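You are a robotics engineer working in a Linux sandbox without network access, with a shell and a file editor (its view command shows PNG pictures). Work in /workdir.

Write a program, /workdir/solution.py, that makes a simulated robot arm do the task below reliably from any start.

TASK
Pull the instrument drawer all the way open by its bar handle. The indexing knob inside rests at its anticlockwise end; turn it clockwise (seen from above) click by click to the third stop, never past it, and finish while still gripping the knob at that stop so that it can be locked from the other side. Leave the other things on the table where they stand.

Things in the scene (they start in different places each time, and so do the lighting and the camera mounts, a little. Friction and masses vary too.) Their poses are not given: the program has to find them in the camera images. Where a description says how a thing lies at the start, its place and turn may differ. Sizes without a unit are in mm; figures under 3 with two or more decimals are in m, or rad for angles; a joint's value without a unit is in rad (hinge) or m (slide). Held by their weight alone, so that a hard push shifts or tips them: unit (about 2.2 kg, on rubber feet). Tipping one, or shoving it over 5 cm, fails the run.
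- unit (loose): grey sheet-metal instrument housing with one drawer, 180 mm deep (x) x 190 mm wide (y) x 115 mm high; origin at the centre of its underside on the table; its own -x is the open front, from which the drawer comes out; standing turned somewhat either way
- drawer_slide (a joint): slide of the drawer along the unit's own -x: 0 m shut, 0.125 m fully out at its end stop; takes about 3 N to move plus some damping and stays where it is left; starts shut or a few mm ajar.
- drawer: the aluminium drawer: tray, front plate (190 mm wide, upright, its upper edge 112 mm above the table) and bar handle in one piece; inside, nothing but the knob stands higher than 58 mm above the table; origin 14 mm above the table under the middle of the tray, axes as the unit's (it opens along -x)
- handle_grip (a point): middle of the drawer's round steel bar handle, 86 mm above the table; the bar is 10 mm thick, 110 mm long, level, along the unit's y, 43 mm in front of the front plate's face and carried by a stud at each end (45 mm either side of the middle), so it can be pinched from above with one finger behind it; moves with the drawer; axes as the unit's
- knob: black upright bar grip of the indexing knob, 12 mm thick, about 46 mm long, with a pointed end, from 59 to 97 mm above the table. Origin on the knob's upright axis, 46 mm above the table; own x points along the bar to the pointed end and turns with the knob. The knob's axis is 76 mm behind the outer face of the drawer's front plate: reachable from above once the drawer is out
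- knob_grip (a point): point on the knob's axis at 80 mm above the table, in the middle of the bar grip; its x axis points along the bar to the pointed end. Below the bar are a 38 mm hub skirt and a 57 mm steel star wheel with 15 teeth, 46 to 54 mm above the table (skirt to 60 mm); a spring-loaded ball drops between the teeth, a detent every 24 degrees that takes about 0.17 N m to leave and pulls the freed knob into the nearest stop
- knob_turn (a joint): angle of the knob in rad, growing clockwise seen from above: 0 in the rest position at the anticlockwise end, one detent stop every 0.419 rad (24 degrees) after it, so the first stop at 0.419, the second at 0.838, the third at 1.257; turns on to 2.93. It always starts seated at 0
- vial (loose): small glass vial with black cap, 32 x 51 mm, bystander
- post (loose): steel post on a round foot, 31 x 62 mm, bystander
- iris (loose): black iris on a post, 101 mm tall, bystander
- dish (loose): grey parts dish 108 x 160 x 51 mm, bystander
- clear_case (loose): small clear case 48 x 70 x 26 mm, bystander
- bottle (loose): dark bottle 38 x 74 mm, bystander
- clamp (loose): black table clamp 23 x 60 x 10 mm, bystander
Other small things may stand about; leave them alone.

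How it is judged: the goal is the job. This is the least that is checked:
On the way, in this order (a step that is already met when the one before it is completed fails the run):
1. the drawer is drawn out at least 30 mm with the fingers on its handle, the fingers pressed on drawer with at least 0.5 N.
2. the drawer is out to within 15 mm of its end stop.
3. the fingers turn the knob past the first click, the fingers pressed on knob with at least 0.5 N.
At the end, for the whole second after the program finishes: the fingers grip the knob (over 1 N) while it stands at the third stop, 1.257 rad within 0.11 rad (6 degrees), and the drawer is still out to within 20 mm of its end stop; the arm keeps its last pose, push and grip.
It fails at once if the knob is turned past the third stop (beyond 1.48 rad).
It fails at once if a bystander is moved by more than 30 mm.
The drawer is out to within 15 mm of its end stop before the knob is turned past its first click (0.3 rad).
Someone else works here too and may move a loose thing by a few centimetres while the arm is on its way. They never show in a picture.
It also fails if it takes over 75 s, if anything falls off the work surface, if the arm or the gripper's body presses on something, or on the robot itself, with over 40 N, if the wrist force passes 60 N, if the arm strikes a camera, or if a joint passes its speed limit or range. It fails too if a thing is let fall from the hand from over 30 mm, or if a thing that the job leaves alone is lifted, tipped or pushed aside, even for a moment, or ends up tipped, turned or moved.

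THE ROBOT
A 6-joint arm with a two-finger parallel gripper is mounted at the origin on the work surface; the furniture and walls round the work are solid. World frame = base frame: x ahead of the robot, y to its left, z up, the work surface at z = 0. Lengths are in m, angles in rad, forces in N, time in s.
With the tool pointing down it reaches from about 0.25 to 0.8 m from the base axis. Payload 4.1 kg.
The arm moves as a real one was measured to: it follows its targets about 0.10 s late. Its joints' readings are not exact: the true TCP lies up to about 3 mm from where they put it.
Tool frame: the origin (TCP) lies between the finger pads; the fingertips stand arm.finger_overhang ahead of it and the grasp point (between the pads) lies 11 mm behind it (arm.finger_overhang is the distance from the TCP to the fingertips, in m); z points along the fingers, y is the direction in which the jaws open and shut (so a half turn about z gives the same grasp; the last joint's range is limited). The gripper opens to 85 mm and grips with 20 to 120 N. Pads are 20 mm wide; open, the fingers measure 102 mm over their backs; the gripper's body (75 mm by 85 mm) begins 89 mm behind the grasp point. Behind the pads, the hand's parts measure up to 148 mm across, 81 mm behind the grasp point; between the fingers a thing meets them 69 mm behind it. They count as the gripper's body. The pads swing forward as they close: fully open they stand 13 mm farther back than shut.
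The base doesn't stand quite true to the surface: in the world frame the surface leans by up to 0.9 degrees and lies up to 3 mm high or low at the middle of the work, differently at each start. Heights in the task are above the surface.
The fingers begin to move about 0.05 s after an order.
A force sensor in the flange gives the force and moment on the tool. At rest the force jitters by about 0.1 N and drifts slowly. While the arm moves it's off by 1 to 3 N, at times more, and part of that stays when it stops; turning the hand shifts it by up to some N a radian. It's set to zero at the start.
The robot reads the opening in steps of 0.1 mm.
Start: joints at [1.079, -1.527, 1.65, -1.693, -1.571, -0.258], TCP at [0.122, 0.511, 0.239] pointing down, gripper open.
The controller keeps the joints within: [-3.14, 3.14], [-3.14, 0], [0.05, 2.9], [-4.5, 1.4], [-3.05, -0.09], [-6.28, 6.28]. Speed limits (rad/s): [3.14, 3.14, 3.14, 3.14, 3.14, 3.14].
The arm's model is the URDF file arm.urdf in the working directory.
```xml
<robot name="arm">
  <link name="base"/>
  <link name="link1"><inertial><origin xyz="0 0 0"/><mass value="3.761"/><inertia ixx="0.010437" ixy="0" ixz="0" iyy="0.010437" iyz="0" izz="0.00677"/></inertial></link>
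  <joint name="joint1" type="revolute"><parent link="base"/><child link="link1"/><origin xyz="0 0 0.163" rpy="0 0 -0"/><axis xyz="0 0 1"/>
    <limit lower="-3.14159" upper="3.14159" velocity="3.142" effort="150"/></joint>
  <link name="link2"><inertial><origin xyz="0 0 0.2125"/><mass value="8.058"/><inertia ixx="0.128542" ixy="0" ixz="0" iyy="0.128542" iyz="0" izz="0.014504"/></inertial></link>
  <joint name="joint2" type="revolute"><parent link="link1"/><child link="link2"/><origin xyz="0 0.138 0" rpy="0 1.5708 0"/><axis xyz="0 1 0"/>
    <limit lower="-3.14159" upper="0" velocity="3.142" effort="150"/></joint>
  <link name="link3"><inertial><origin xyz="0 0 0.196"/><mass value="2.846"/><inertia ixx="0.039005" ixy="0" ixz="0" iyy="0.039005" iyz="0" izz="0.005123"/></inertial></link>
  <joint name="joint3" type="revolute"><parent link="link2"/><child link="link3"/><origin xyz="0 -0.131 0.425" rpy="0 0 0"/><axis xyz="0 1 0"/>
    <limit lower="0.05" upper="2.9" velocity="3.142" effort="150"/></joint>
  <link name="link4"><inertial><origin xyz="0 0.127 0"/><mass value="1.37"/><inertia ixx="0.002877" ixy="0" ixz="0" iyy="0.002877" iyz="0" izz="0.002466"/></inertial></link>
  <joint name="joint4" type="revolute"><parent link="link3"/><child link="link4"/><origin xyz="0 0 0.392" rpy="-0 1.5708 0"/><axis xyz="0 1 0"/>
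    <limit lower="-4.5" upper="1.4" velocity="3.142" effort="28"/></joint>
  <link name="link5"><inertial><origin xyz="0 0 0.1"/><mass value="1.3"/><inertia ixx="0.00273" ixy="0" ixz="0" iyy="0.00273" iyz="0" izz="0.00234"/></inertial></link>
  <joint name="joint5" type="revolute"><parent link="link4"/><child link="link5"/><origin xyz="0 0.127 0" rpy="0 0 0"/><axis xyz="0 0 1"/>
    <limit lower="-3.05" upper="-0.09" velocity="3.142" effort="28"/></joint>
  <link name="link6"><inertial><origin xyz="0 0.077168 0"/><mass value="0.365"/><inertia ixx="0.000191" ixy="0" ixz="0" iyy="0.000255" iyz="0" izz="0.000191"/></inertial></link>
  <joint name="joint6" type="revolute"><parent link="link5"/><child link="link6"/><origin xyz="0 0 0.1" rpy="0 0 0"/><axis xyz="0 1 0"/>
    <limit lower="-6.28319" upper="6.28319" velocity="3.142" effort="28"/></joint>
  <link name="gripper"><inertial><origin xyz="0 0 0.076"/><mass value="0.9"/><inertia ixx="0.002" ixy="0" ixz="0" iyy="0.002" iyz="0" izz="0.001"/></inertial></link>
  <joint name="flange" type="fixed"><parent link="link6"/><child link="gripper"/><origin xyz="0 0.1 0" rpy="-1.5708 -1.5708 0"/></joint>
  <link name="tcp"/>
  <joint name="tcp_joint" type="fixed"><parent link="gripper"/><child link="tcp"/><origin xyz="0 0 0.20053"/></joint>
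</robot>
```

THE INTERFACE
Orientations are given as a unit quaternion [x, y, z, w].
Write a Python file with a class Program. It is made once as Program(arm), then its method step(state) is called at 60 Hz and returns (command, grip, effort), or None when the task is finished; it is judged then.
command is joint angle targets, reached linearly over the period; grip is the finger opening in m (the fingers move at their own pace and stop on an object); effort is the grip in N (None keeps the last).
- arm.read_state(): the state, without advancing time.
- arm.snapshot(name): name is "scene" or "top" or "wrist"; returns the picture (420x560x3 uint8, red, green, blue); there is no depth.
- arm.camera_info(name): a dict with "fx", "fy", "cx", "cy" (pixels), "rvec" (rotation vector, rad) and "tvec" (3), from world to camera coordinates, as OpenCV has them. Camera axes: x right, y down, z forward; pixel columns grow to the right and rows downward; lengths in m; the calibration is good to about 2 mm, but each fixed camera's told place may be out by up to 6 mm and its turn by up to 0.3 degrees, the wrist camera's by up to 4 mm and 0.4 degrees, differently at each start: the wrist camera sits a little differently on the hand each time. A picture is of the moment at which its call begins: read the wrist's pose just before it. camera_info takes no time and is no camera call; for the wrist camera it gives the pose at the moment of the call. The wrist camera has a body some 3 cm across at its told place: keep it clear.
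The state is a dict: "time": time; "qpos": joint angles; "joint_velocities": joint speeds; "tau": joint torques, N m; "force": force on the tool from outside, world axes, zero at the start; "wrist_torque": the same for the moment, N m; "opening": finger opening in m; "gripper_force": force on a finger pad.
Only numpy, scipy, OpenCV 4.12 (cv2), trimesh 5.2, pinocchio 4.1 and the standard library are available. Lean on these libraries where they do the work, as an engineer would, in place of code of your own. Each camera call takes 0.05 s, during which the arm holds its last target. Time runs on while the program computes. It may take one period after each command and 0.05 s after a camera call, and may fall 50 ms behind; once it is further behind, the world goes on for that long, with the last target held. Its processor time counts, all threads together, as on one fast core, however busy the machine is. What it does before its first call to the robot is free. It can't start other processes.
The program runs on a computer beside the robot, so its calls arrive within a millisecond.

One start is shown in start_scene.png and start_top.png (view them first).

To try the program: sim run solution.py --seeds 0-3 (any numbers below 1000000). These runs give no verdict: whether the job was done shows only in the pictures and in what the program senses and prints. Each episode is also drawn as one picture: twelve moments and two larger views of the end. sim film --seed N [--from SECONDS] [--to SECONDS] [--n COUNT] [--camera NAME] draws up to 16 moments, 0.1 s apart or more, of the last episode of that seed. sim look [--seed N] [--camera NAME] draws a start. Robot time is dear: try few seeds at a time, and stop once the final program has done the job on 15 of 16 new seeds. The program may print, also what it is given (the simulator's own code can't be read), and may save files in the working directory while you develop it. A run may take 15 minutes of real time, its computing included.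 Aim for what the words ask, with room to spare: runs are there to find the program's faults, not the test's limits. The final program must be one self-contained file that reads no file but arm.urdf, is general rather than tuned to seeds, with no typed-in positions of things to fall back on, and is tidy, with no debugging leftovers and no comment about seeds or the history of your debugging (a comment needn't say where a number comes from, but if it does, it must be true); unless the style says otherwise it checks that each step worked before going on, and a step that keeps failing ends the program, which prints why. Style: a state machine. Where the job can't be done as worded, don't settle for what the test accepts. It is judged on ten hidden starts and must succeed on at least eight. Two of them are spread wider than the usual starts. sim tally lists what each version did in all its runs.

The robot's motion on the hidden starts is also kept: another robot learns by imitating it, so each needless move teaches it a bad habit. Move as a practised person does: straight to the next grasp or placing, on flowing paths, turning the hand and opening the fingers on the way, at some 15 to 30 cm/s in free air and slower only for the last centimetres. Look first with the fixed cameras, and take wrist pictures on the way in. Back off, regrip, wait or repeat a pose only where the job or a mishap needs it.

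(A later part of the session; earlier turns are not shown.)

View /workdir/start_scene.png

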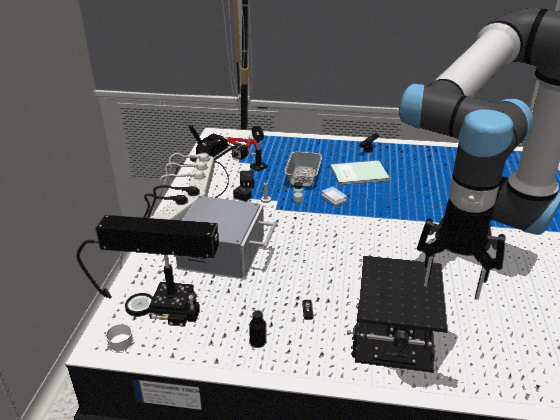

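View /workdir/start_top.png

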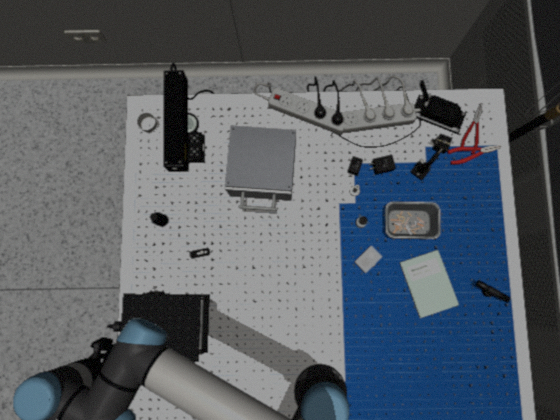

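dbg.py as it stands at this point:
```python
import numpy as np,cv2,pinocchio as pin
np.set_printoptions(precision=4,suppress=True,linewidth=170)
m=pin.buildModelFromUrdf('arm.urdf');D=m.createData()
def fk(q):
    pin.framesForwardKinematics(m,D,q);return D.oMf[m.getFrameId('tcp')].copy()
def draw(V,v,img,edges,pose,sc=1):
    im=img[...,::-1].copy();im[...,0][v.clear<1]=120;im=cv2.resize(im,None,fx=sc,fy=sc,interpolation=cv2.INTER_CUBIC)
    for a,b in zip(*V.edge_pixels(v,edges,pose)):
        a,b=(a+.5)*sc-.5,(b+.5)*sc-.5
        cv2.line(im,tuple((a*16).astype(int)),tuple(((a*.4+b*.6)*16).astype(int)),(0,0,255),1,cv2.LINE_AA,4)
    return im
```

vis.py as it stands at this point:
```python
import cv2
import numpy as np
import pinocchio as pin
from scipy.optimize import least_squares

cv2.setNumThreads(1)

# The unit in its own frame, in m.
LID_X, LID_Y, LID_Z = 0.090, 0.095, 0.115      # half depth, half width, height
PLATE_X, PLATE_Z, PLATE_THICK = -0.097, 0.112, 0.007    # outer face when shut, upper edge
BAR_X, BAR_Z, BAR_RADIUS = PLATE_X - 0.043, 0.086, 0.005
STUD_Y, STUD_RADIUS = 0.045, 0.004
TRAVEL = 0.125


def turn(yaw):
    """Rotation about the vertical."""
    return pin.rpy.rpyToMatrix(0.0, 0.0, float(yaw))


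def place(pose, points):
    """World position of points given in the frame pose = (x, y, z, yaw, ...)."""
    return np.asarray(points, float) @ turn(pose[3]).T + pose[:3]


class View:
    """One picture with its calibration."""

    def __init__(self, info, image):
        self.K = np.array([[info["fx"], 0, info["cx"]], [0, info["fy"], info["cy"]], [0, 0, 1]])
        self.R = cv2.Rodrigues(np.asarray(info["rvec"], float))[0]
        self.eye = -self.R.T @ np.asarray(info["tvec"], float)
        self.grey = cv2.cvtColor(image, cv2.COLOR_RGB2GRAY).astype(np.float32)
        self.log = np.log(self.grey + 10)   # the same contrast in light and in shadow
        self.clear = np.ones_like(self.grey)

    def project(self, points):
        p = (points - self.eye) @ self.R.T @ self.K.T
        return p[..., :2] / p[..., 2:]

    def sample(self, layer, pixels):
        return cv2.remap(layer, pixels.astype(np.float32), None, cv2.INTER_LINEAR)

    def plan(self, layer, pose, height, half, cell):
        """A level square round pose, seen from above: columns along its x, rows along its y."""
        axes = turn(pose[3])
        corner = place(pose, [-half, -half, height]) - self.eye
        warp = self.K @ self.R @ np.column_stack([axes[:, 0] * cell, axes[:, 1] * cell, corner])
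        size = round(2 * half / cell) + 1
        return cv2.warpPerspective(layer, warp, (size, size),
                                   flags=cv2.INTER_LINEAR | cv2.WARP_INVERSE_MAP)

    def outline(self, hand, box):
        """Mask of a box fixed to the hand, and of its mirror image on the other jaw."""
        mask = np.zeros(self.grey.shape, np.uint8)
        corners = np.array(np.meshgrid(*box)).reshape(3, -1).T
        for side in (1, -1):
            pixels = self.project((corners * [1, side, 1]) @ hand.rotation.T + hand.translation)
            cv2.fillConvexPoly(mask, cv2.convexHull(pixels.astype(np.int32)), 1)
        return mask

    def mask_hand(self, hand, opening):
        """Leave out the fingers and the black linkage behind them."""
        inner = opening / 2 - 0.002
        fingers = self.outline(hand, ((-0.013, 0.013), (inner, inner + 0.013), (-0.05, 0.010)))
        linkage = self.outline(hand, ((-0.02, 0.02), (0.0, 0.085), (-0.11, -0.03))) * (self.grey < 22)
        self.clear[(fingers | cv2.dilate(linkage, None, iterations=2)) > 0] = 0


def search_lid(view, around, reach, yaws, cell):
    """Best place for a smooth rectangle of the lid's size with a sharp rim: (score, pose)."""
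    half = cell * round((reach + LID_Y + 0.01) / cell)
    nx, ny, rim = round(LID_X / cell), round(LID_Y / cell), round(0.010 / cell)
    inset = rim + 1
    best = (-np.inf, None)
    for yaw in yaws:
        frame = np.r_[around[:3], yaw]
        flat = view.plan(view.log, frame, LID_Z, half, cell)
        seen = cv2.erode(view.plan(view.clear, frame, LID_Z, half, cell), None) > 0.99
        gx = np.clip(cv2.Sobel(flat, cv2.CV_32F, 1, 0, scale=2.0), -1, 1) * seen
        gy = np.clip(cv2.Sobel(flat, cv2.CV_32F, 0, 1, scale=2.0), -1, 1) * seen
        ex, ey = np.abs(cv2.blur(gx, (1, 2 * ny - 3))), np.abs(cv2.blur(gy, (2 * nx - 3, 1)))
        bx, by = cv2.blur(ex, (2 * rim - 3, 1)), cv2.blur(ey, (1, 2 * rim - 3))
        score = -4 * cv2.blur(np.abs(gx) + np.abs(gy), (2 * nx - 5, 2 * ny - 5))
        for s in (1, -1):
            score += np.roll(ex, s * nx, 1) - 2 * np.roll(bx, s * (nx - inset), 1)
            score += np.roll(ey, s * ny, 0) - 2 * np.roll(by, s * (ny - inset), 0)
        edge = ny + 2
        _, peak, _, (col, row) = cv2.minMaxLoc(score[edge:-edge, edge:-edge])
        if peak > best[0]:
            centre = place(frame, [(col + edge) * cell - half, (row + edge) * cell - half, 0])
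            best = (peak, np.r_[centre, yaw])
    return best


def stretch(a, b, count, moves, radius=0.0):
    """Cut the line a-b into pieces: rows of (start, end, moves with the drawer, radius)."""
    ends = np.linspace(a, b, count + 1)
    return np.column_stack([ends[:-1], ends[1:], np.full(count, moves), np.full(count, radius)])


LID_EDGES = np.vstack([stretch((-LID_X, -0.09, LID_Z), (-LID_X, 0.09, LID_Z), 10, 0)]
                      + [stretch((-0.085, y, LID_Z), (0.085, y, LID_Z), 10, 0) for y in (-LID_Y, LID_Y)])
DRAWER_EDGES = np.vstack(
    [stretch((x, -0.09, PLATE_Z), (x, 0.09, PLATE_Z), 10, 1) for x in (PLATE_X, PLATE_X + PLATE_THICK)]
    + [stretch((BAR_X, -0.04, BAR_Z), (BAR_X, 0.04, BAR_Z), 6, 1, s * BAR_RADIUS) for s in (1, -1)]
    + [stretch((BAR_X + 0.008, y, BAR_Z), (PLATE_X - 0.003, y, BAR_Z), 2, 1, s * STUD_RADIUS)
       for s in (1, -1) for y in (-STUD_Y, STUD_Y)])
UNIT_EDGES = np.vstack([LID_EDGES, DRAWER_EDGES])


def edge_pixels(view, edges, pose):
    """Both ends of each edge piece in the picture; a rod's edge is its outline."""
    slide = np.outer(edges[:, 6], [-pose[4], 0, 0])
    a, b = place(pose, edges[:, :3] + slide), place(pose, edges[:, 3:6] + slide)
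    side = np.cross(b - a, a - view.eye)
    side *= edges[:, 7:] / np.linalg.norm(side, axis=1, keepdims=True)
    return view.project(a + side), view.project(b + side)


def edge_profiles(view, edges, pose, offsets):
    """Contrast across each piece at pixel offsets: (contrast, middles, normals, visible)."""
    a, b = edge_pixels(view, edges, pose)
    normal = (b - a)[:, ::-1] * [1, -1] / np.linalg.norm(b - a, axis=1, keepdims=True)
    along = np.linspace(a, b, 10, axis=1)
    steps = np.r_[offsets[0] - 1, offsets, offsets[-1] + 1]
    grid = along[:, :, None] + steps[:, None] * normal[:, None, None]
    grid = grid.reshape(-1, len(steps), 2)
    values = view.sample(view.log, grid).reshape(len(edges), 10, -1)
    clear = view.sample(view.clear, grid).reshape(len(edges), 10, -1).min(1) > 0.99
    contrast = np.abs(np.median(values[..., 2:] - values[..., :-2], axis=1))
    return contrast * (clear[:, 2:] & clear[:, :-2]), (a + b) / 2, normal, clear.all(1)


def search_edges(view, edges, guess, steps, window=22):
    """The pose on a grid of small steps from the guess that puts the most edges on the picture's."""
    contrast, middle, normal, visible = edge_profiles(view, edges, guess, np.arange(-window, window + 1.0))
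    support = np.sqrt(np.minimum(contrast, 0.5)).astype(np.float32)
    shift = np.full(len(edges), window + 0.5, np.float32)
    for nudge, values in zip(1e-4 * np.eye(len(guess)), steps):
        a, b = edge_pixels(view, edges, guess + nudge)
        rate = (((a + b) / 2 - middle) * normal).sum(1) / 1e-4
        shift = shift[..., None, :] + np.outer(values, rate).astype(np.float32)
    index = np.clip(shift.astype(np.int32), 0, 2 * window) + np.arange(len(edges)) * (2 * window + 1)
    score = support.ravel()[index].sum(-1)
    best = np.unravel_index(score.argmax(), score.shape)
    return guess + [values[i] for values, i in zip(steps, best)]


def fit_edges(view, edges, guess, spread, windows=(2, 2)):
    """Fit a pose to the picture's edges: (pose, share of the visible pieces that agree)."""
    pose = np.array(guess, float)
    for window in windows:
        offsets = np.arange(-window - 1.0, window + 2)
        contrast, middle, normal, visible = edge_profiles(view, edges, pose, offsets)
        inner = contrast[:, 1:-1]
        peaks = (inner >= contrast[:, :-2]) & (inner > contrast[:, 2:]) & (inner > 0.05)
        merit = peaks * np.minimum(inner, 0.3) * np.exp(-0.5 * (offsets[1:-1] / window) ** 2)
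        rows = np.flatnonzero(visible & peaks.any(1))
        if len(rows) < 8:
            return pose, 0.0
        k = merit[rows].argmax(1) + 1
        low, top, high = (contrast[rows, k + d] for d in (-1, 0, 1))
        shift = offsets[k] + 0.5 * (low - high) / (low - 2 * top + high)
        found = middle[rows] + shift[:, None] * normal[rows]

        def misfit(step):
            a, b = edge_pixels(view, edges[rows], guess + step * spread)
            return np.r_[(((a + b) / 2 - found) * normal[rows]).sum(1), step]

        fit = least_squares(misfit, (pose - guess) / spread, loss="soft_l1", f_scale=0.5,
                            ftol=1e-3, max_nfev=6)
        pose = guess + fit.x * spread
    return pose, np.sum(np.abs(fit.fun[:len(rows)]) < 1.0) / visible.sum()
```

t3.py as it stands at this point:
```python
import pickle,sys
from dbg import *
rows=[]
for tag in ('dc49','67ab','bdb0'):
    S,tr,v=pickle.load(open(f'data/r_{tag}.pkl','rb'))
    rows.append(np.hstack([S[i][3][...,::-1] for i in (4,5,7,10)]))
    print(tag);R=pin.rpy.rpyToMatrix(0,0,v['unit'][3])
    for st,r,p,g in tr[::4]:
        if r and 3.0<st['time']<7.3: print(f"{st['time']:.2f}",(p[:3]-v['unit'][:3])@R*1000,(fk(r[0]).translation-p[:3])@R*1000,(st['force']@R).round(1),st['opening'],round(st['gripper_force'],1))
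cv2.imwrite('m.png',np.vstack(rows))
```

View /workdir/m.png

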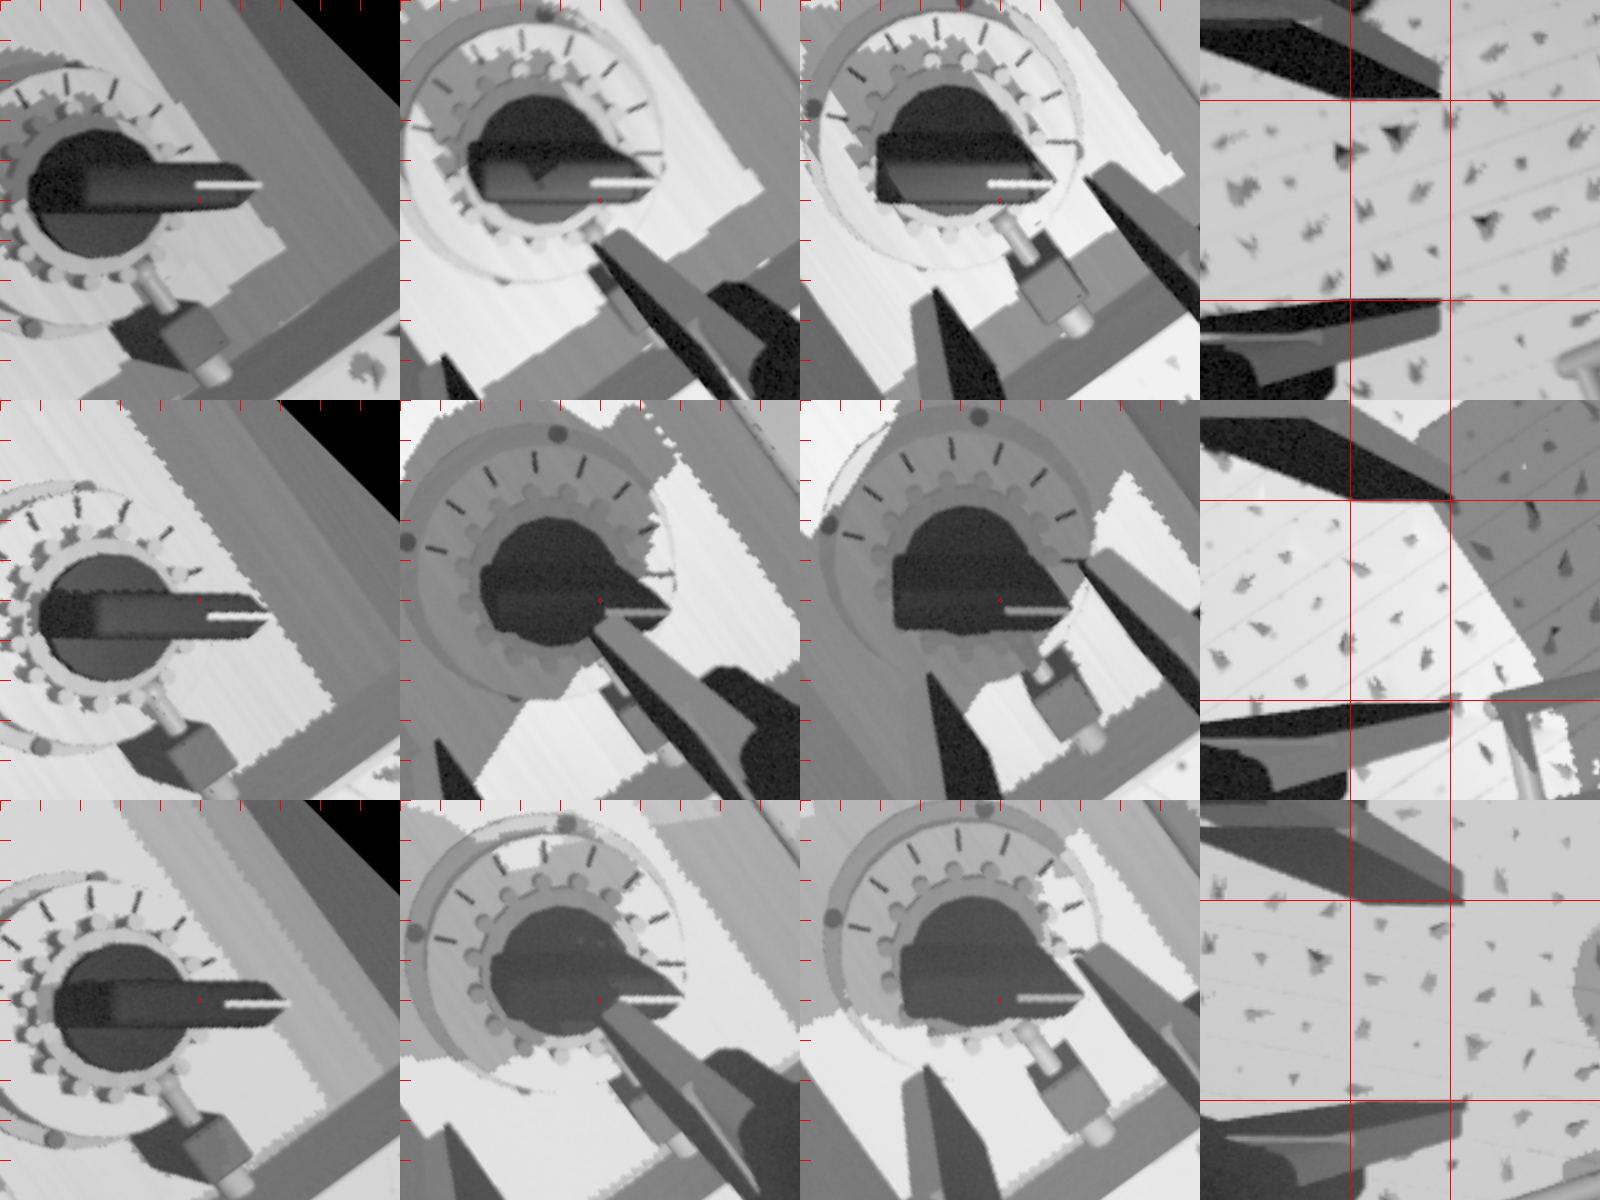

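```bash
cd /workdir; cat > vis.py <<'E'
"""Pull the instrument drawer open, then turn the knob inside to its third stop and hold it there.

The top camera finds the housing. On the way in, wrist pictures fit edge models of the unit, the
knob and the gripper's own fingertips. The force sensor feels the drawer's end stop and the clicks.
"""
import cv2
import numpy as np
import pinocchio as pin
from scipy.interpolate import BPoly
from scipy.optimize import least_squares

cv2.setNumThreads(1)

# The unit in its own frame, drawer shut (m, rad).
LID_X, LID_Y, LID_Z = 0.090, 0.095, 0.115               # half depth, half width, height
PLATE_X, PLATE_Z, PLATE_THICK = -0.097, 0.112, 0.007    # outer face, upper edge, thickness
BAR_X, BAR_Z, BAR_RADIUS = PLATE_X - 0.043, 0.086, 0.005
STUD_Y, STUD_RADIUS = 0.045, 0.004
TRAVEL = 0.125
KNOB_X, KNOB_TOP, KNOB_THICK = PLATE_X + 0.076, 0.097, 0.012
KNOB_OUTLINE = [(-0.020, -0.006), (0.019, -0.006), (0.026, 0.0), (0.019, 0.006), (-0.020, 0.006)]
SKIRT_RADIUS, SKIRT_BOTTOM, SKIRT_TOP = 0.019, 0.054, 0.060
CLICK, CLICKS = np.radians(24), 3

# The robot.
PERIOD, CAMERA_TIME, ARM_LAG = 1 / 60, 0.05, 0.1
OPENING = 0.040             # the jaws, whenever they hold nothing
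TIP_DEPTH = 0.005           # the fingertips below the TCP at that opening
GRASP_Z = 0.075             # TCP height on handle and knob; the tips stay above the knob's skirt
CLEAR_Z = 0.140             # TCP height at which the tips pass over the unit
HANDLE_EFFORT, KNOB_EFFORT = 20.0, 50.0
CRUISE, CREEP = 0.20, 0.012                 # m/s in free air (mean) and towards the end stop
FORCE_SLACK, COMPLIANCE = 2.5, 0.0005       # N ignored; m/s yielded per N beyond that
BUMP_FORCE, STOP_FORCE, JAM_FORCE = 6.0, 2.5, 15.0
CLICK_TORQUE = 0.08
TRIES = 4
XY, Z, HEADING = [0, 1], [2], [3]


# ---------------------------------------------------------------- geometry

def turn(yaw):
    """Rotation about the vertical."""
    return pin.rpy.rpyToMatrix(0.0, 0.0, float(yaw))


def wrap(angle, period=2 * np.pi):
    return (angle + period / 2) % period - period / 2


def place(pose, points):
    """World position of points given in the frame pose = (x, y, z, yaw, ...)."""
    return np.asarray(points, float) @ turn(pose[3]).T + pose[:3]


def stretch(a, b, count, slides=False, radius=0.0):
    """Cut the line a-b into edge pieces: rows of (start, end, slides with the drawer, rod radius)."""
    ends = np.linspace(a, b, count + 1)
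    return np.column_stack([ends[:-1], ends[1:], np.full(count, slides), np.full(count, radius)])


def loop(outline, height, length):
    """Edge pieces of about the given length round a level polygon."""
    corners = np.column_stack([outline, np.full(len(outline), height)])
    return np.vstack([stretch(a, b, max(1, round(np.linalg.norm(b - a) / length)))
                      for a, b in zip(corners, np.roll(corners, -1, 0))])


UNIT_EDGES = np.vstack(
    [stretch((-LID_X, -0.09, LID_Z), (-LID_X, 0.09, LID_Z), 10)]
    + [stretch((-0.085, y, LID_Z), (0.085, y, LID_Z), 10) for y in (-LID_Y, LID_Y)]
    + [stretch((x, -0.09, PLATE_Z), (x, 0.09, PLATE_Z), 10, True) for x in (PLATE_X, PLATE_X + PLATE_THICK)]
    + [stretch((BAR_X, -0.04, BAR_Z), (BAR_X, 0.04, BAR_Z), 6, True, s * BAR_RADIUS) for s in (1, -1)]
    + [stretch((BAR_X + 0.008, y, BAR_Z), (PLATE_X - 0.003, y, BAR_Z), 2, True, s * STUD_RADIUS)
       for s in (1, -1) for y in (-STUD_Y, STUD_Y)])
SKIRT_OUTLINE = SKIRT_RADIUS * np.array([(np.cos(a), np.sin(a)) for a in np.radians(range(0, 360, 15))])
KNOB_SOLIDS = [
    np.vstack([loop(KNOB_OUTLINE, z, 0.005) for z in (SKIRT_TOP, KNOB_TOP)]
              + [stretch((x, y, SKIRT_TOP), (x, y, KNOB_TOP), 2) for x, y in KNOB_OUTLINE]),
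    np.vstack([loop(SKIRT_OUTLINE, z, 0.005) for z in (SKIRT_BOTTOM, SKIRT_TOP)])]
FINGER_EDGES = np.vstack(
    [np.vstack([stretch((-0.009, y, -TIP_DEPTH), (0.009, y, -TIP_DEPTH), 3),
                stretch((0.010, 1.03 * y, -TIP_DEPTH), (0.010, 1.25 * y, -TIP_DEPTH), 3),
                stretch((-0.010, y, -TIP_DEPTH), (-0.010, y, 0.025), 2)])
     for y in (-OPENING / 2, OPENING / 2)])


# ---------------------------------------------------------------- vision

class View:
    """One picture with its calibration."""

    def __init__(self, info, image):
        self.K = np.array([[info["fx"], 0, info["cx"]], [0, info["fy"], info["cy"]], [0, 0, 1]])
        self.R = cv2.Rodrigues(np.asarray(info["rvec"], float))[0]
        self.eye = -self.R.T @ np.asarray(info["tvec"], float)
        grey = cv2.cvtColor(image, cv2.COLOR_RGB2GRAY).astype(np.float32)
        self.grey = np.maximum(grey - np.float32(np.percentile(grey[::4, ::4], 2)), 0)
        self.log = np.log(self.grey + 10)       # edges keep their contrast in shadow
        self.clear = np.ones_like(self.grey)

    def project(self, points):
        p = (points - self.eye) @ self.R.T @ self.K.T
        return p[..., :2] / p[..., 2:]

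    def plan(self, layer, pose, height, half, cell):
        """A level square round pose, seen from above: columns along its x, rows along its y."""
        corner = place(pose, [-half, -half, height]) - self.eye
        warp = self.K @ self.R @ np.column_stack([turn(pose[3])[:, :2] * cell, corner])
        size = round(2 * half / cell) + 1
        return cv2.warpPerspective(layer, warp, (size, size), flags=cv2.INTER_LINEAR | cv2.WARP_INVERSE_MAP)

    def silhouette(self, solids, pose):
        """Mask of the convex hulls of some sets of points."""
        mask = np.zeros(self.grey.shape, np.uint8)
        for points in solids:
            pixels = np.round(16 * self.project(place(pose, points[:, :3]))).astype(np.int32)
            cv2.fillConvexPoly(mask, cv2.convexHull(pixels), 1, shift=4)
        return mask

    def mask_hand(self, hand, opening):
        """Leave out the fingers and the black linkage behind them."""
        def jaws(*box):
            corners = np.array(np.meshgrid(*box)).reshape(3, -1).T
            return self.silhouette([corners, corners * [1, -1, 1]], hand)

        inner = opening / 2 - 0.002
        fingers = jaws((-0.013, 0.013), (inner, inner + 0.013), (-0.010, 0.05))
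        linkage = jaws((-0.02, 0.02), (0.0, 0.085), (0.03, 0.11)) * (self.grey < 15)
        self.clear[(fingers | cv2.dilate(linkage, None, iterations=2)) > 0] = 0


def sample(layer, pixels):
    return cv2.remap(layer, pixels.astype(np.float32), None, cv2.INTER_LINEAR)


def edge_pixels(view, edges, pose):
    """Both ends of each edge piece in the picture; pose[4], if there is one, is the drawer's slide."""
    slide = np.outer(edges[:, 6], [-sum(pose[4:]), 0, 0])
    a, b = place(pose, edges[:, :3] + slide), place(pose, edges[:, 3:6] + slide)
    side = np.cross(b - a, a - view.eye)
    side *= edges[:, 7:] / np.linalg.norm(side, axis=1, keepdims=True)
    return view.project(a + side), view.project(b + side)


def edge_profiles(view, edges, pose, window):
    """Contrast across each piece, from -window to window pixels: (contrast, middles, normals, visible)."""
    a, b = edge_pixels(view, edges, pose)
    normal = (b - a)[:, ::-1] * [1, -1] / np.linalg.norm(b - a, axis=1, keepdims=True)
    offsets = np.arange(-window - 1, window + 2)
    grid = np.linspace(a, b, 10, axis=1)[:, :, None] + offsets[:, None] * normal[:, None, None]
    values, clear = (sample(layer, grid.reshape(-1, len(offsets), 2)).reshape(grid.shape[:3])
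                     for layer in (view.log, view.clear))
    clear = clear.min(1) > 0.99
    contrast = np.abs(np.median(values[..., 2:] - values[..., :-2], axis=1))
    return contrast * (clear[:, 2:] & clear[:, :-2]), (a + b) / 2, normal, clear.all(1)


def search_edges(view, edges, guess, steps, window=25):
    """The pose, on a grid of small steps from the guess, that lays the most edges on the picture's."""
    contrast, middle, normal, _ = edge_profiles(view, edges, guess, window)
    support = np.sqrt(np.minimum(contrast, 0.5))
    shift = np.full(len(edges), window + 0.5, np.float32)
    for nudge, values in zip(1e-4 * np.eye(len(guess)), steps):
        a, b = edge_pixels(view, edges, guess + nudge)
        rate = (((a + b) / 2 - middle) * normal).sum(1) / 1e-4
        shift = shift[..., None, :] + np.outer(values, rate).astype(np.float32)
    index = np.clip(shift.astype(np.int32), 0, 2 * window) + np.arange(len(edges)) * (2 * window + 1)
    score = support.ravel()[index].sum(-1)
    best = np.unravel_index(score.argmax(), score.shape)
    return guess + [values[i] for values, i in zip(steps, best)]


def fit_edges(view, edges, guess, spread, window=2):
    """Refine a pose known to within spread: (pose, share of the visible pieces that agree)."""
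    step, spread = np.zeros(len(guess)), np.array(spread)
    offsets = np.arange(-window, window + 1)
    for _ in range(2):
        contrast, middle, normal, visible = edge_profiles(view, edges, guess + step * spread, window + 1)
        inner = contrast[:, 1:-1]
        peaks = (inner >= contrast[:, :-2]) & (inner > contrast[:, 2:]) & (inner > 0.05)
        rows = np.flatnonzero(visible & peaks.any(1))
        if len(rows) < 10:
            return guess, 0.0
        k = (peaks * np.minimum(inner, 0.5) * np.exp(-0.5 * (offsets / window) ** 2))[rows].argmax(1)
        low, top, high = (contrast[rows, k + d] for d in range(3))
        shift = offsets[k] + 0.5 * (low - high) / (low - 2 * top + high)
        found = middle[rows] + shift[:, None] * normal[rows]

        def misfit(trial):
            a, b = edge_pixels(view, edges[rows], guess + trial * spread)
            return np.r_[(((a + b) / 2 - found) * normal[rows]).sum(1), trial]

        fit = least_squares(misfit, step, loss="soft_l1", f_scale=0.5, ftol=1e-3, max_nfev=5)
        step = fit.x
    return guess + step * spread, np.sum(np.abs(fit.fun[:len(rows)]) < 1.2) / visible.sum()


def grid(reach, step):
    count = round(reach / step)
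    return step * np.arange(-count, count + 1)


def search_lid(view, around, reach, yaws, cell):
    """Best place for a smooth rectangle of the lid's size with a sharp rim: (pose, score)."""
    nx, ny, rim = round(LID_X / cell), round(LID_Y / cell), round(0.010 / cell)
    border = ny + 2
    half = cell * (round(reach / cell) + border)
    best = (None, -np.inf)
    for yaw in yaws:
        frame = np.r_[around[:3], yaw]
        flat = view.plan(view.log, frame, LID_Z, half, cell)
        seen = cv2.erode(view.plan(view.clear, frame, LID_Z, half, cell), None) > 0.99
        gx = np.clip(cv2.Sobel(flat, cv2.CV_32F, 1, 0, scale=2.0), -1, 1) * seen
        gy = np.clip(cv2.Sobel(flat, cv2.CV_32F, 0, 1, scale=2.0), -1, 1) * seen
        line_x, line_y = np.abs(cv2.blur(gx, (1, 2 * ny - 3))), np.abs(cv2.blur(gy, (2 * nx - 3, 1)))
        band_x, band_y = cv2.blur(line_x, (2 * rim - 3, 1)), cv2.blur(line_y, (1, 2 * rim - 3))
        score = -4 * cv2.blur(np.abs(gx) + np.abs(gy), (2 * nx - 5, 2 * ny - 5))
        for s in (1, -1):       # a line along each side, and none in the band just inside it
            score += np.roll(line_x, s * nx, 1) - 2 * np.roll(band_x, s * (nx - rim - 1), 1)
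            score += np.roll(line_y, s * ny, 0) - 2 * np.roll(band_y, s * (ny - rim - 1), 0)
        _, peak, _, spot = cv2.minMaxLoc(score[border:-border, border:-border])
        if peak > best[1]:
            best = (np.r_[place(frame, np.r_[(np.array(spot) + border) * cell - half, 0]), yaw], peak)
    return best


def fit_unit(view, guess):
    near = grid(0.005, 0.001)
    pose = search_edges(view, UNIT_EDGES, guess, [near, near, [0], grid(0.05, 0.0125), grid(0.008, 0.0013)])
    return fit_edges(view, UNIT_EDGES, pose, [0.01, 0.01, 0.003, 0.05, 0.005])


def locate_unit(view, last):
    """The unit's (x, y, z, yaw, slide) in a wrist picture, even if it has been moved; or None."""
    lid, _ = search_lid(view, last, 0.07, last[3] + grid(0.24, 0.04), 0.002)
    fits = [fit_unit(view, np.r_[lid, last[4]])]
    if fits[0][1] < 0.8:
        fits.append(fit_unit(view, last))
    pose, share = max(fits, key=lambda fit: fit[1])
    return pose if share > 0.65 else None


def search_knob(view, around, yaws, reach=0.05, size=0.05, cell=0.0015):
    """Best place for the knob's black silhouette on a lighter ground: (pose, score)."""
    frame, height = np.r_[around[:3], 0.0], (SKIRT_TOP + KNOB_TOP) / 2
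    dark = np.clip(1 - view.grey / 30, -0.5, 1) * view.clear
    flat = view.plan(dark, frame, height, reach + size, cell)
    best = (None, -np.inf)
    for yaw in yaws:
        shape = view.plan(view.silhouette(KNOB_SOLIDS, np.r_[around[:3], yaw]), frame, height, size, cell)
        ring = cv2.dilate(shape, None, iterations=4) - shape
        template = (shape / max(shape.sum(), 1) - ring / max(ring.sum(), 1)).astype(np.float32)
        _, peak, _, spot = cv2.minMaxLoc(cv2.matchTemplate(flat, template, cv2.TM_CCORR))
        if peak > best[1]:
            best = (np.r_[place(frame, np.r_[np.array(spot) * cell - reach, 0]), yaw], peak)
    return best


def knob_rim(view, pose):
    """The knob's edge pieces that lie on its silhouette."""
    edges = np.vstack(KNOB_SOLIDS)
    a, b = edge_pixels(view, edges, pose)
    hulls = [cv2.convexHull(view.project(place(pose, solid[:, :3])).astype(np.float32)) for solid in KNOB_SOLIDS]
    depth = np.array([max(cv2.pointPolygonTest(hull, tuple(middle), True) for hull in hulls)
                      for middle in (a + b) / 2])
    return edges[(depth < 0.1) & (np.linalg.norm(b - a, axis=1) > 3)]


def locate_knob(view, around, yaws):
    """The knob's (x, y, surface height, direction of its point) in a wrist picture, or None."""
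    pose, score = search_knob(view, around, yaws)
    if score < 0.4:
        return None
    near = grid(0.003, 0.0005)
    pose = search_edges(view, knob_rim(view, pose), pose, [near, near, [0], grid(0.16, 0.02)])
    pose, share = fit_edges(view, knob_rim(view, pose), pose, [0.005, 0.005, 0.0002, 0.2])
    return pose if share > 0.6 else None


def camera_error(view, hand):
    """How far the wrist camera puts the fingertips from where they are, in the hand's axes; or None."""
    near = grid(0.007, 0.0005)
    pose = search_edges(view, FINGER_EDGES, hand, [near, near, [0], [0]])
    pose, share = fit_edges(view, FINGER_EDGES, pose, [0.005, 0.005, 0.0001, 0.001])
    return (pose - hand)[:3] @ turn(hand[3]) if share > 0.8 else None
E
cat > t5.py <<'E'
import pickle,time,sys,vis as V
from dbg import *
rows=[]
def hp(st):
    h=fk(st['qpos']);return np.r_[h.translation,np.arctan2(h.rotation[1,0],h.rotation[0,0])]
for tag in ('dc49','67ab','bdb0'):
    S,tr,va=pickle.load(open(f'data/r_{tag}.pkl','rb'));u=va['unit'].copy();r=[]
    E=[V.camera_error(V.View(*S[i][2:]),hp(S[i][1])) for i in (1,2,3)];print(tag,E);e=np.median([x for x in E if x is not None],0)
    for i in (1,2,3,4,5,6,7,8,9,10):
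        t=time.process_time()
        v=V.View(*S[i][2:]);h=hp(S[i][1]);v.eye-=V.turn(h[3])@e;v.mask_hand(h,S[i][1]['opening'])
        if i<5:
            u[4]=.005;p=V.locate_unit(v,u);print(p,p is not None and (V.place(p,[V.BAR_X-p[4],0,0])-h[:3])@V.turn(p[3]),time.process_time()-t)
            continue
        c=V.place(u,[V.KNOB_X-.125,0,0]);ya=np.radians(np.arange(0,360,12))
        k=V.locate_knob(v,c,ya);t=time.process_time()-t
        f=V.fit_unit(v,np.r_[u[:4],.125])
        print(i,round(V.search_knob(v,c,ya)[1],2),k is not None and ((k[:3]-V.place(f[0],[V.KNOB_X-f[0][4],0,0]))@V.turn(u[3]),k[:2],np.degrees(V.wrap(k[3]-f[0][3])).round(1)),round(t,3),f)
        if i in(6,8,10) and k is not None:
            im=draw(V,v,(np.sqrt(S[i][3]/255)*255).astype(np.uint8),V.knob_rim(v,k),k,4);x,y=(v.project(k[:3]+[0,0,.075])*4).astype(int);r.append(np.pad(im,((250,250),(250,250),(0,0)))[y:y+500,x:x+500])
    rows.append(np.hstack(r+[np.zeros((500,500,3),np.uint8)]*(3-len(r))))
cv2.imwrite('m.png',np.vstack(rows))
E
python3 t5.py
```

View /workdir/m.png

```text
dc49 [array([-0.0022, -0.0003,  0.    ]), array([-0.0022, -0.0003,  0.    ]), array([-0.0021, -0.0003,  0.    ])]
[ 0.6947  0.1979 -0.0017 -0.0532  0.0065] [ 0.0512 -0.0384 -0.2338] 0.04450225800000007
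[ 0.6936  0.1996 -0.0007 -0.046   0.0064] [ 0.0033 -0.0069 -0.1919] 0.03445852500000002
[ 0.6931  0.2001 -0.0008 -0.0414  0.0063] [-0.0002 -0.0021 -0.1501] 0.03283428299999991
[ 0.6863  0.1999 -0.0004 -0.0461 -0.0007] [ 0.0001 -0.002  -0.0752] 0.046502304999999966
5 0.94 (array([ 0.0005, -0.007 ,  0.0016]), array([0.5398, 0.1998]), np.float64(32.1)) 0.037 (array([ 0.6867,  0.2006, -0.0024, -0.0422,  0.1262]), np.float64(0.6875))
6 0.94 (array([ 0.0008, -0.0085, -0.001 ]), array([0.5416, 0.1992]), np.float64(-144.9)) 0.036 (array([ 0.6884,  0.2028,  0.0001, -0.0328,  0.1263]), np.float64(0.7777777777777778))
7 0.82 (array([ 0.001 , -0.0083,  0.0005]), array([0.5421, 0.1986]), np.float64(-142.9)) 0.037 (array([ 0.688 ,  0.2015, -0.0014, -0.0372,  0.1257]), np.float64(0.8292682926829268))
8 0.67 (array([-0.001 , -0.0006, -0.0023]), array([0.5411, 0.1979]), np.float64(27.4)) 0.038 (array([ 0.687 ,  0.1934,  0.0014, -0.0348,  0.1239]), np.float64(0.875))
9 0.76 (array([-0.0015,  0.0002, -0.0027]), array([0.5406, 0.1979]), np.float64(39.7)) 0.037 (array([ 0.6863,  0.1934,  0.0019, -0.029 ,  0.1233]), np.float64(0.9375))
10 0.77 (array([-0.0015,  0.    , -0.0027]), array([0.5405, 0.1976]), np.float64(-145.4)) 0.035 (array([ 0.6855,  0.1935,  0.0018, -0.028 ,  0.1225]), np.float64(0.8333333333333334))
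67ab [array([0.0002, 0.0003, 0.    ]), array([0.0008, 0.0003, 0.    ]), array([0.0002, 0.0003, 0.    ])]
[ 0.6786  0.1835  0.0012  0.3858 -0.0005] [ 0.0248 -0.025  -0.2309] 0.03317278300000015
[ 0.6782  0.1828  0.0009  0.3835 -0.0005] [ 0.0034  0.0103 -0.1903] 0.027966691999999904
[0.6797 0.1834 0.0013 0.3812 0.0012] [-0.0006  0.0004 -0.1481] 0.028247820999999895
[ 0.6778  0.1828 -0.0002  0.3841 -0.0009] [-0.0001  0.0002 -0.0765] 0.028482807000000054
5 0.72 (array([0.0005, 0.0006, 0.0018]), array([0.5369, 0.1273]), np.float64(33.3)) 0.037 (array([ 0.6742,  0.1826, -0.0006,  0.3869,  0.1276]), np.float64(0.8125))
6 0.71 (array([0.0007, 0.0005, 0.001 ]), array([0.5378, 0.1273]), np.float64(-141.0)) 0.036 (array([0.68  , 0.1844, 0.0002, 0.3853, 0.1328]), np.float64(1.0))
7 0.77 (array([0.    , 0.0004, 0.0007]), array([0.538 , 0.1266]), np.float64(-142.6)) 0.037 (array([0.6726, 0.181 , 0.0005, 0.3871, 0.1242]), np.float64(0.7317073170731707))
8 0.9 (array([0.0008, 0.0002, 0.0032]), array([0.5387, 0.1263]), np.float64(-149.0)) 0.036 (array([ 0.6736,  0.181 , -0.002 ,  0.386 ,  0.1254]), np.float64(1.0))
9 1.0 (array([ 0.0003, -0.0006,  0.0043]), array([0.5381, 0.1252]), np.float64(39.0)) 0.037 (array([ 0.674 ,  0.1804, -0.003 ,  0.3821,  0.1259]), np.float64(0.9148936170212766))
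10 1.02 False 0.038 (array([ 0.6736,  0.1804, -0.0029,  0.3827,  0.1254]), np.float64(0.9130434782608695))
bdb0 [array([ 0.0024,  0.0004, -0.    ]), array([ 0.0023,  0.0004, -0.    ]), array([ 0.0023,  0.0004, -0.    ])]
[ 0.6689  0.0579 -0.0009 -0.4813  0.0063] [ 0.0593 -0.0119 -0.233 ] 0.03091969100000025
[ 0.6671  0.0575 -0.0015 -0.4785  0.0052] [ 0.0093 -0.0004 -0.1928] 0.030763986000000187
[ 0.6676  0.0573 -0.0002 -0.4773  0.0061] [-0.0011  0.0017 -0.1495] 0.028858739999999994
[ 0.6667  0.0578 -0.0002 -0.4783  0.0048] [-0.0001  0.0016 -0.0743] 0.028089458000000178
5 0.61 (array([ 0.0006,  0.0004, -0.0007]), array([0.5374, 0.1267]), np.float64(27.0)) 0.037 (array([ 0.6715,  0.0578, -0.0002, -0.4721,  0.1303]), np.float64(0.8125))
6 0.81 (array([ 0.0004,  0.0013, -0.0041]), array([0.5381, 0.1262]), np.float64(-147.0)) 0.039 (array([ 0.6672,  0.0586,  0.0032, -0.4735,  0.125 ]), np.float64(0.9629629629629629))
7 0.75 (array([ 0.0001, -0.0001, -0.001 ]), array([0.5372, 0.1252]), np.float64(37.5)) 0.037 (array([ 0.6668,  0.0591,  0.    , -0.4728,  0.1246]), np.float64(0.9210526315789473))
8 0.61 (array([-0.0013, -0.0001, -0.0027]), array([0.5364, 0.1245]), np.float64(38.7)) 0.035 (array([ 0.6664,  0.0587,  0.0018, -0.4695,  0.1235]), np.float64(0.972972972972973))
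9 0.64 (array([-0.001 ,  0.    , -0.0032]), array([0.5371, 0.1239]), np.float64(-145.5)) 0.036 (array([ 0.6665,  0.0582,  0.0023, -0.4694,  0.1231]), np.float64(0.8913043478260869))
10 0.63 (array([-0.0013, -0.    , -0.0032]), array([0.5368, 0.1239]), np.float64(-146.6)) 0.038 (array([ 0.6666,  0.0582,  0.0023, -0.4694,  0.1231]), np.float64(0.8695652173913043))
```

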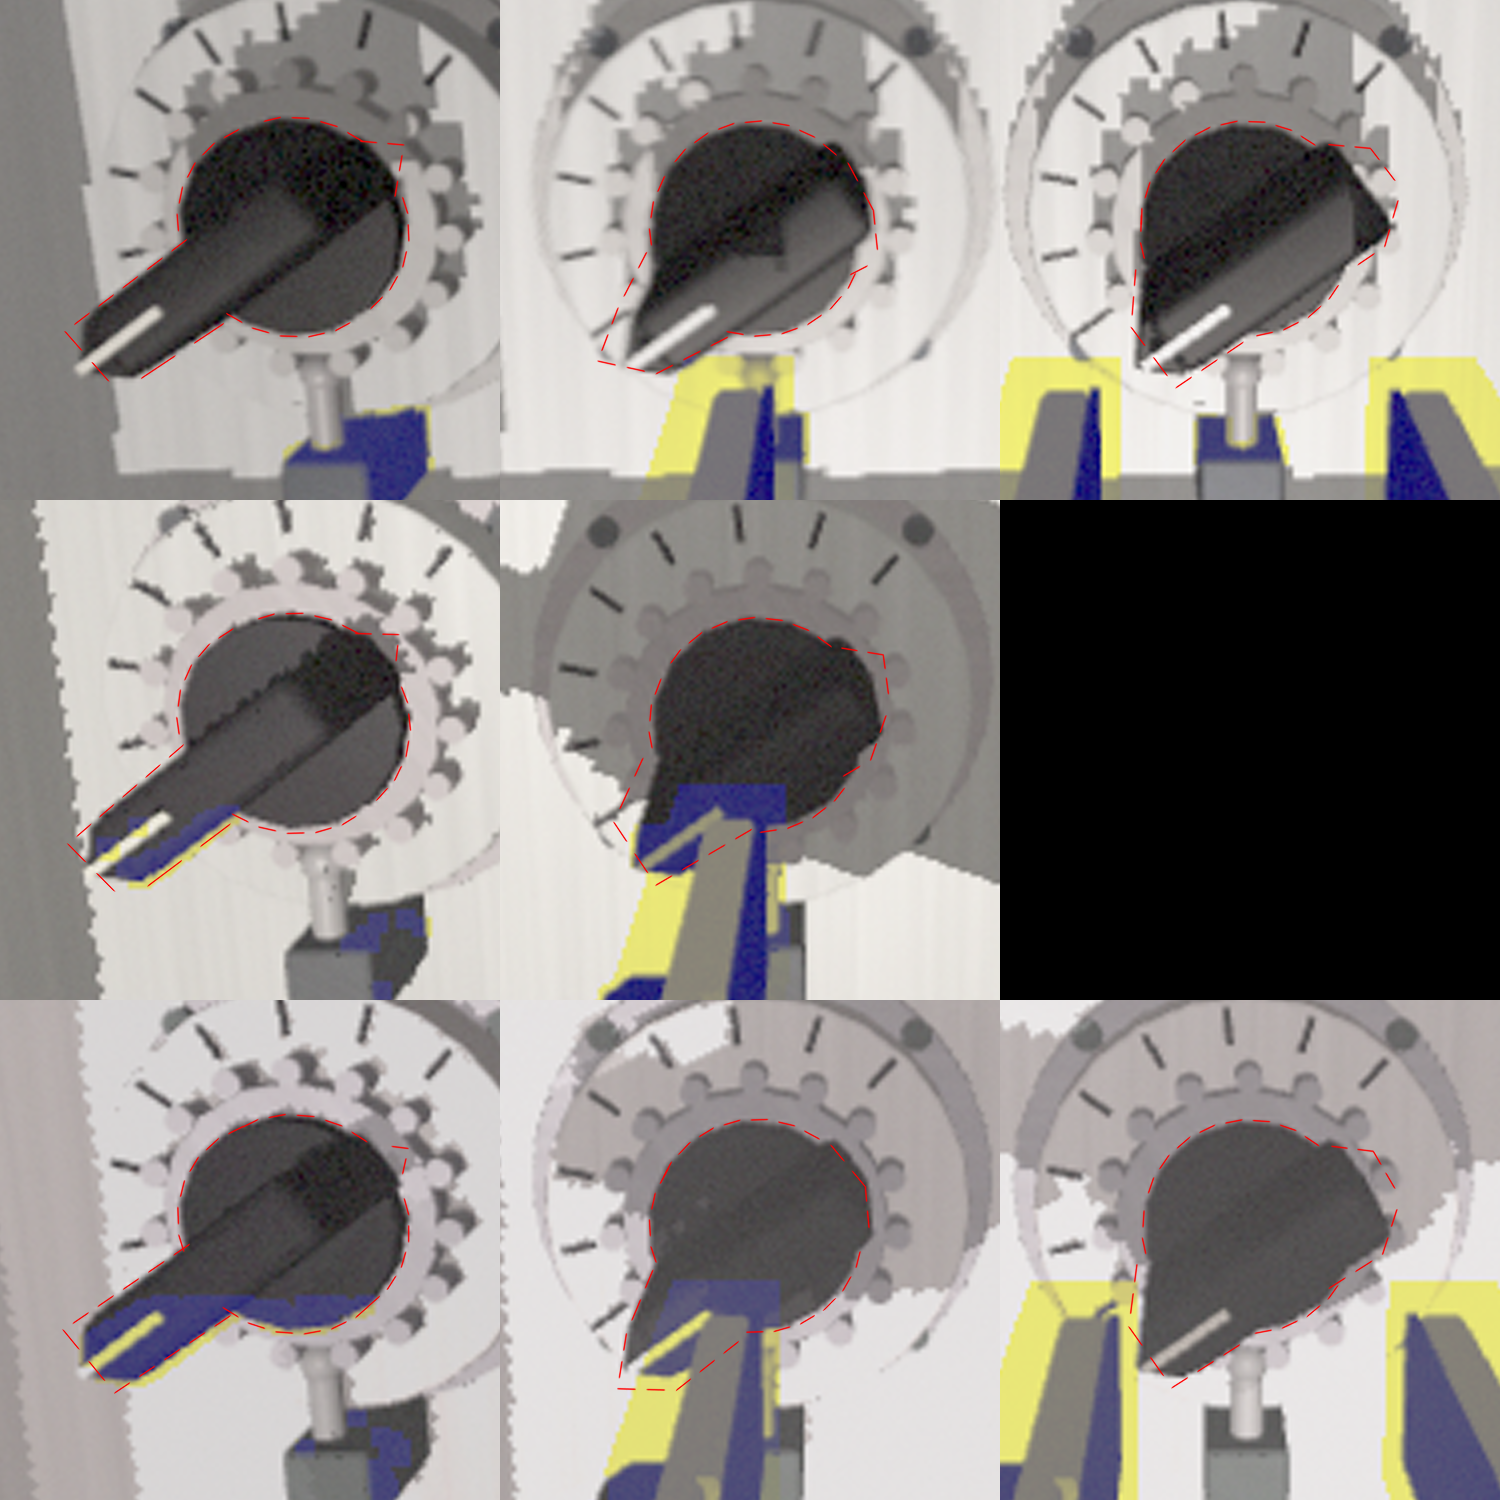

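```bash
cd /workdir; sed -i 's/linkage = jaws((-0.02, 0.02), (0.0, 0.085), (0.03, 0.11))/linkage = jaws((-0.02, 0.02), (inner + 0.004, 0.085), (0.05, 0.11))/' vis.py
cat > t6.py <<'E'
import pickle,time,sys,vis as V
from dbg import *
from scipy.optimize import minimize
def hp(st):
    h=fk(st['qpos']);return np.r_[h.translation,np.arctan2(h.rotation[1,0],h.rotation[0,0])]
items=[];rows=[]
for tag in ('dc49','67ab','bdb0'):
    S,tr,va=pickle.load(open(f'data/r_{tag}.pkl','rb'));u=va['unit'].copy();r=[]
    for i in (5,6,7,9,10):
        v=V.View(*S[i][2:]);h=hp(S[i][1]);c=V.place(u,[V.KNOB_X-.125,0,0]);c[2]=0
        k,_=V.search_knob(v,c,[u[3]+np.radians(36)]);near=V.grid(.003,.00025)
        sk=V.KNOB_SOLIDS[1];rim=V.knob_rim(v,k);rim=rim[(rim[:,2]<=.06)&(np.abs(np.hypot(rim[:,0],rim[:,1])-.019)<1e-5)]
        k=V.search_edges(v,rim,k,[near,near,[0],[0]])
        if i in (6,7,10):
          p=v.plan(np.sqrt(v.grey/255)*255,k,.097,.03,.00015).astype(np.uint8);p=cv2.cvtColor(p,cv2.COLOR_GRAY2BGR)
          for x in range(-30,31,5):
            for y in (-6,0,6): cv2.circle(p,(int(200+x/.15),int(200+y/.15)),1,(0,0,255) if x else (0,255,0),-1)
          r.append(p)
    rows.append(np.hstack(r))
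cv2.imwrite('m.png',np.vstack(rows))
E
python3 t6.py
```

View /workdir/m.png

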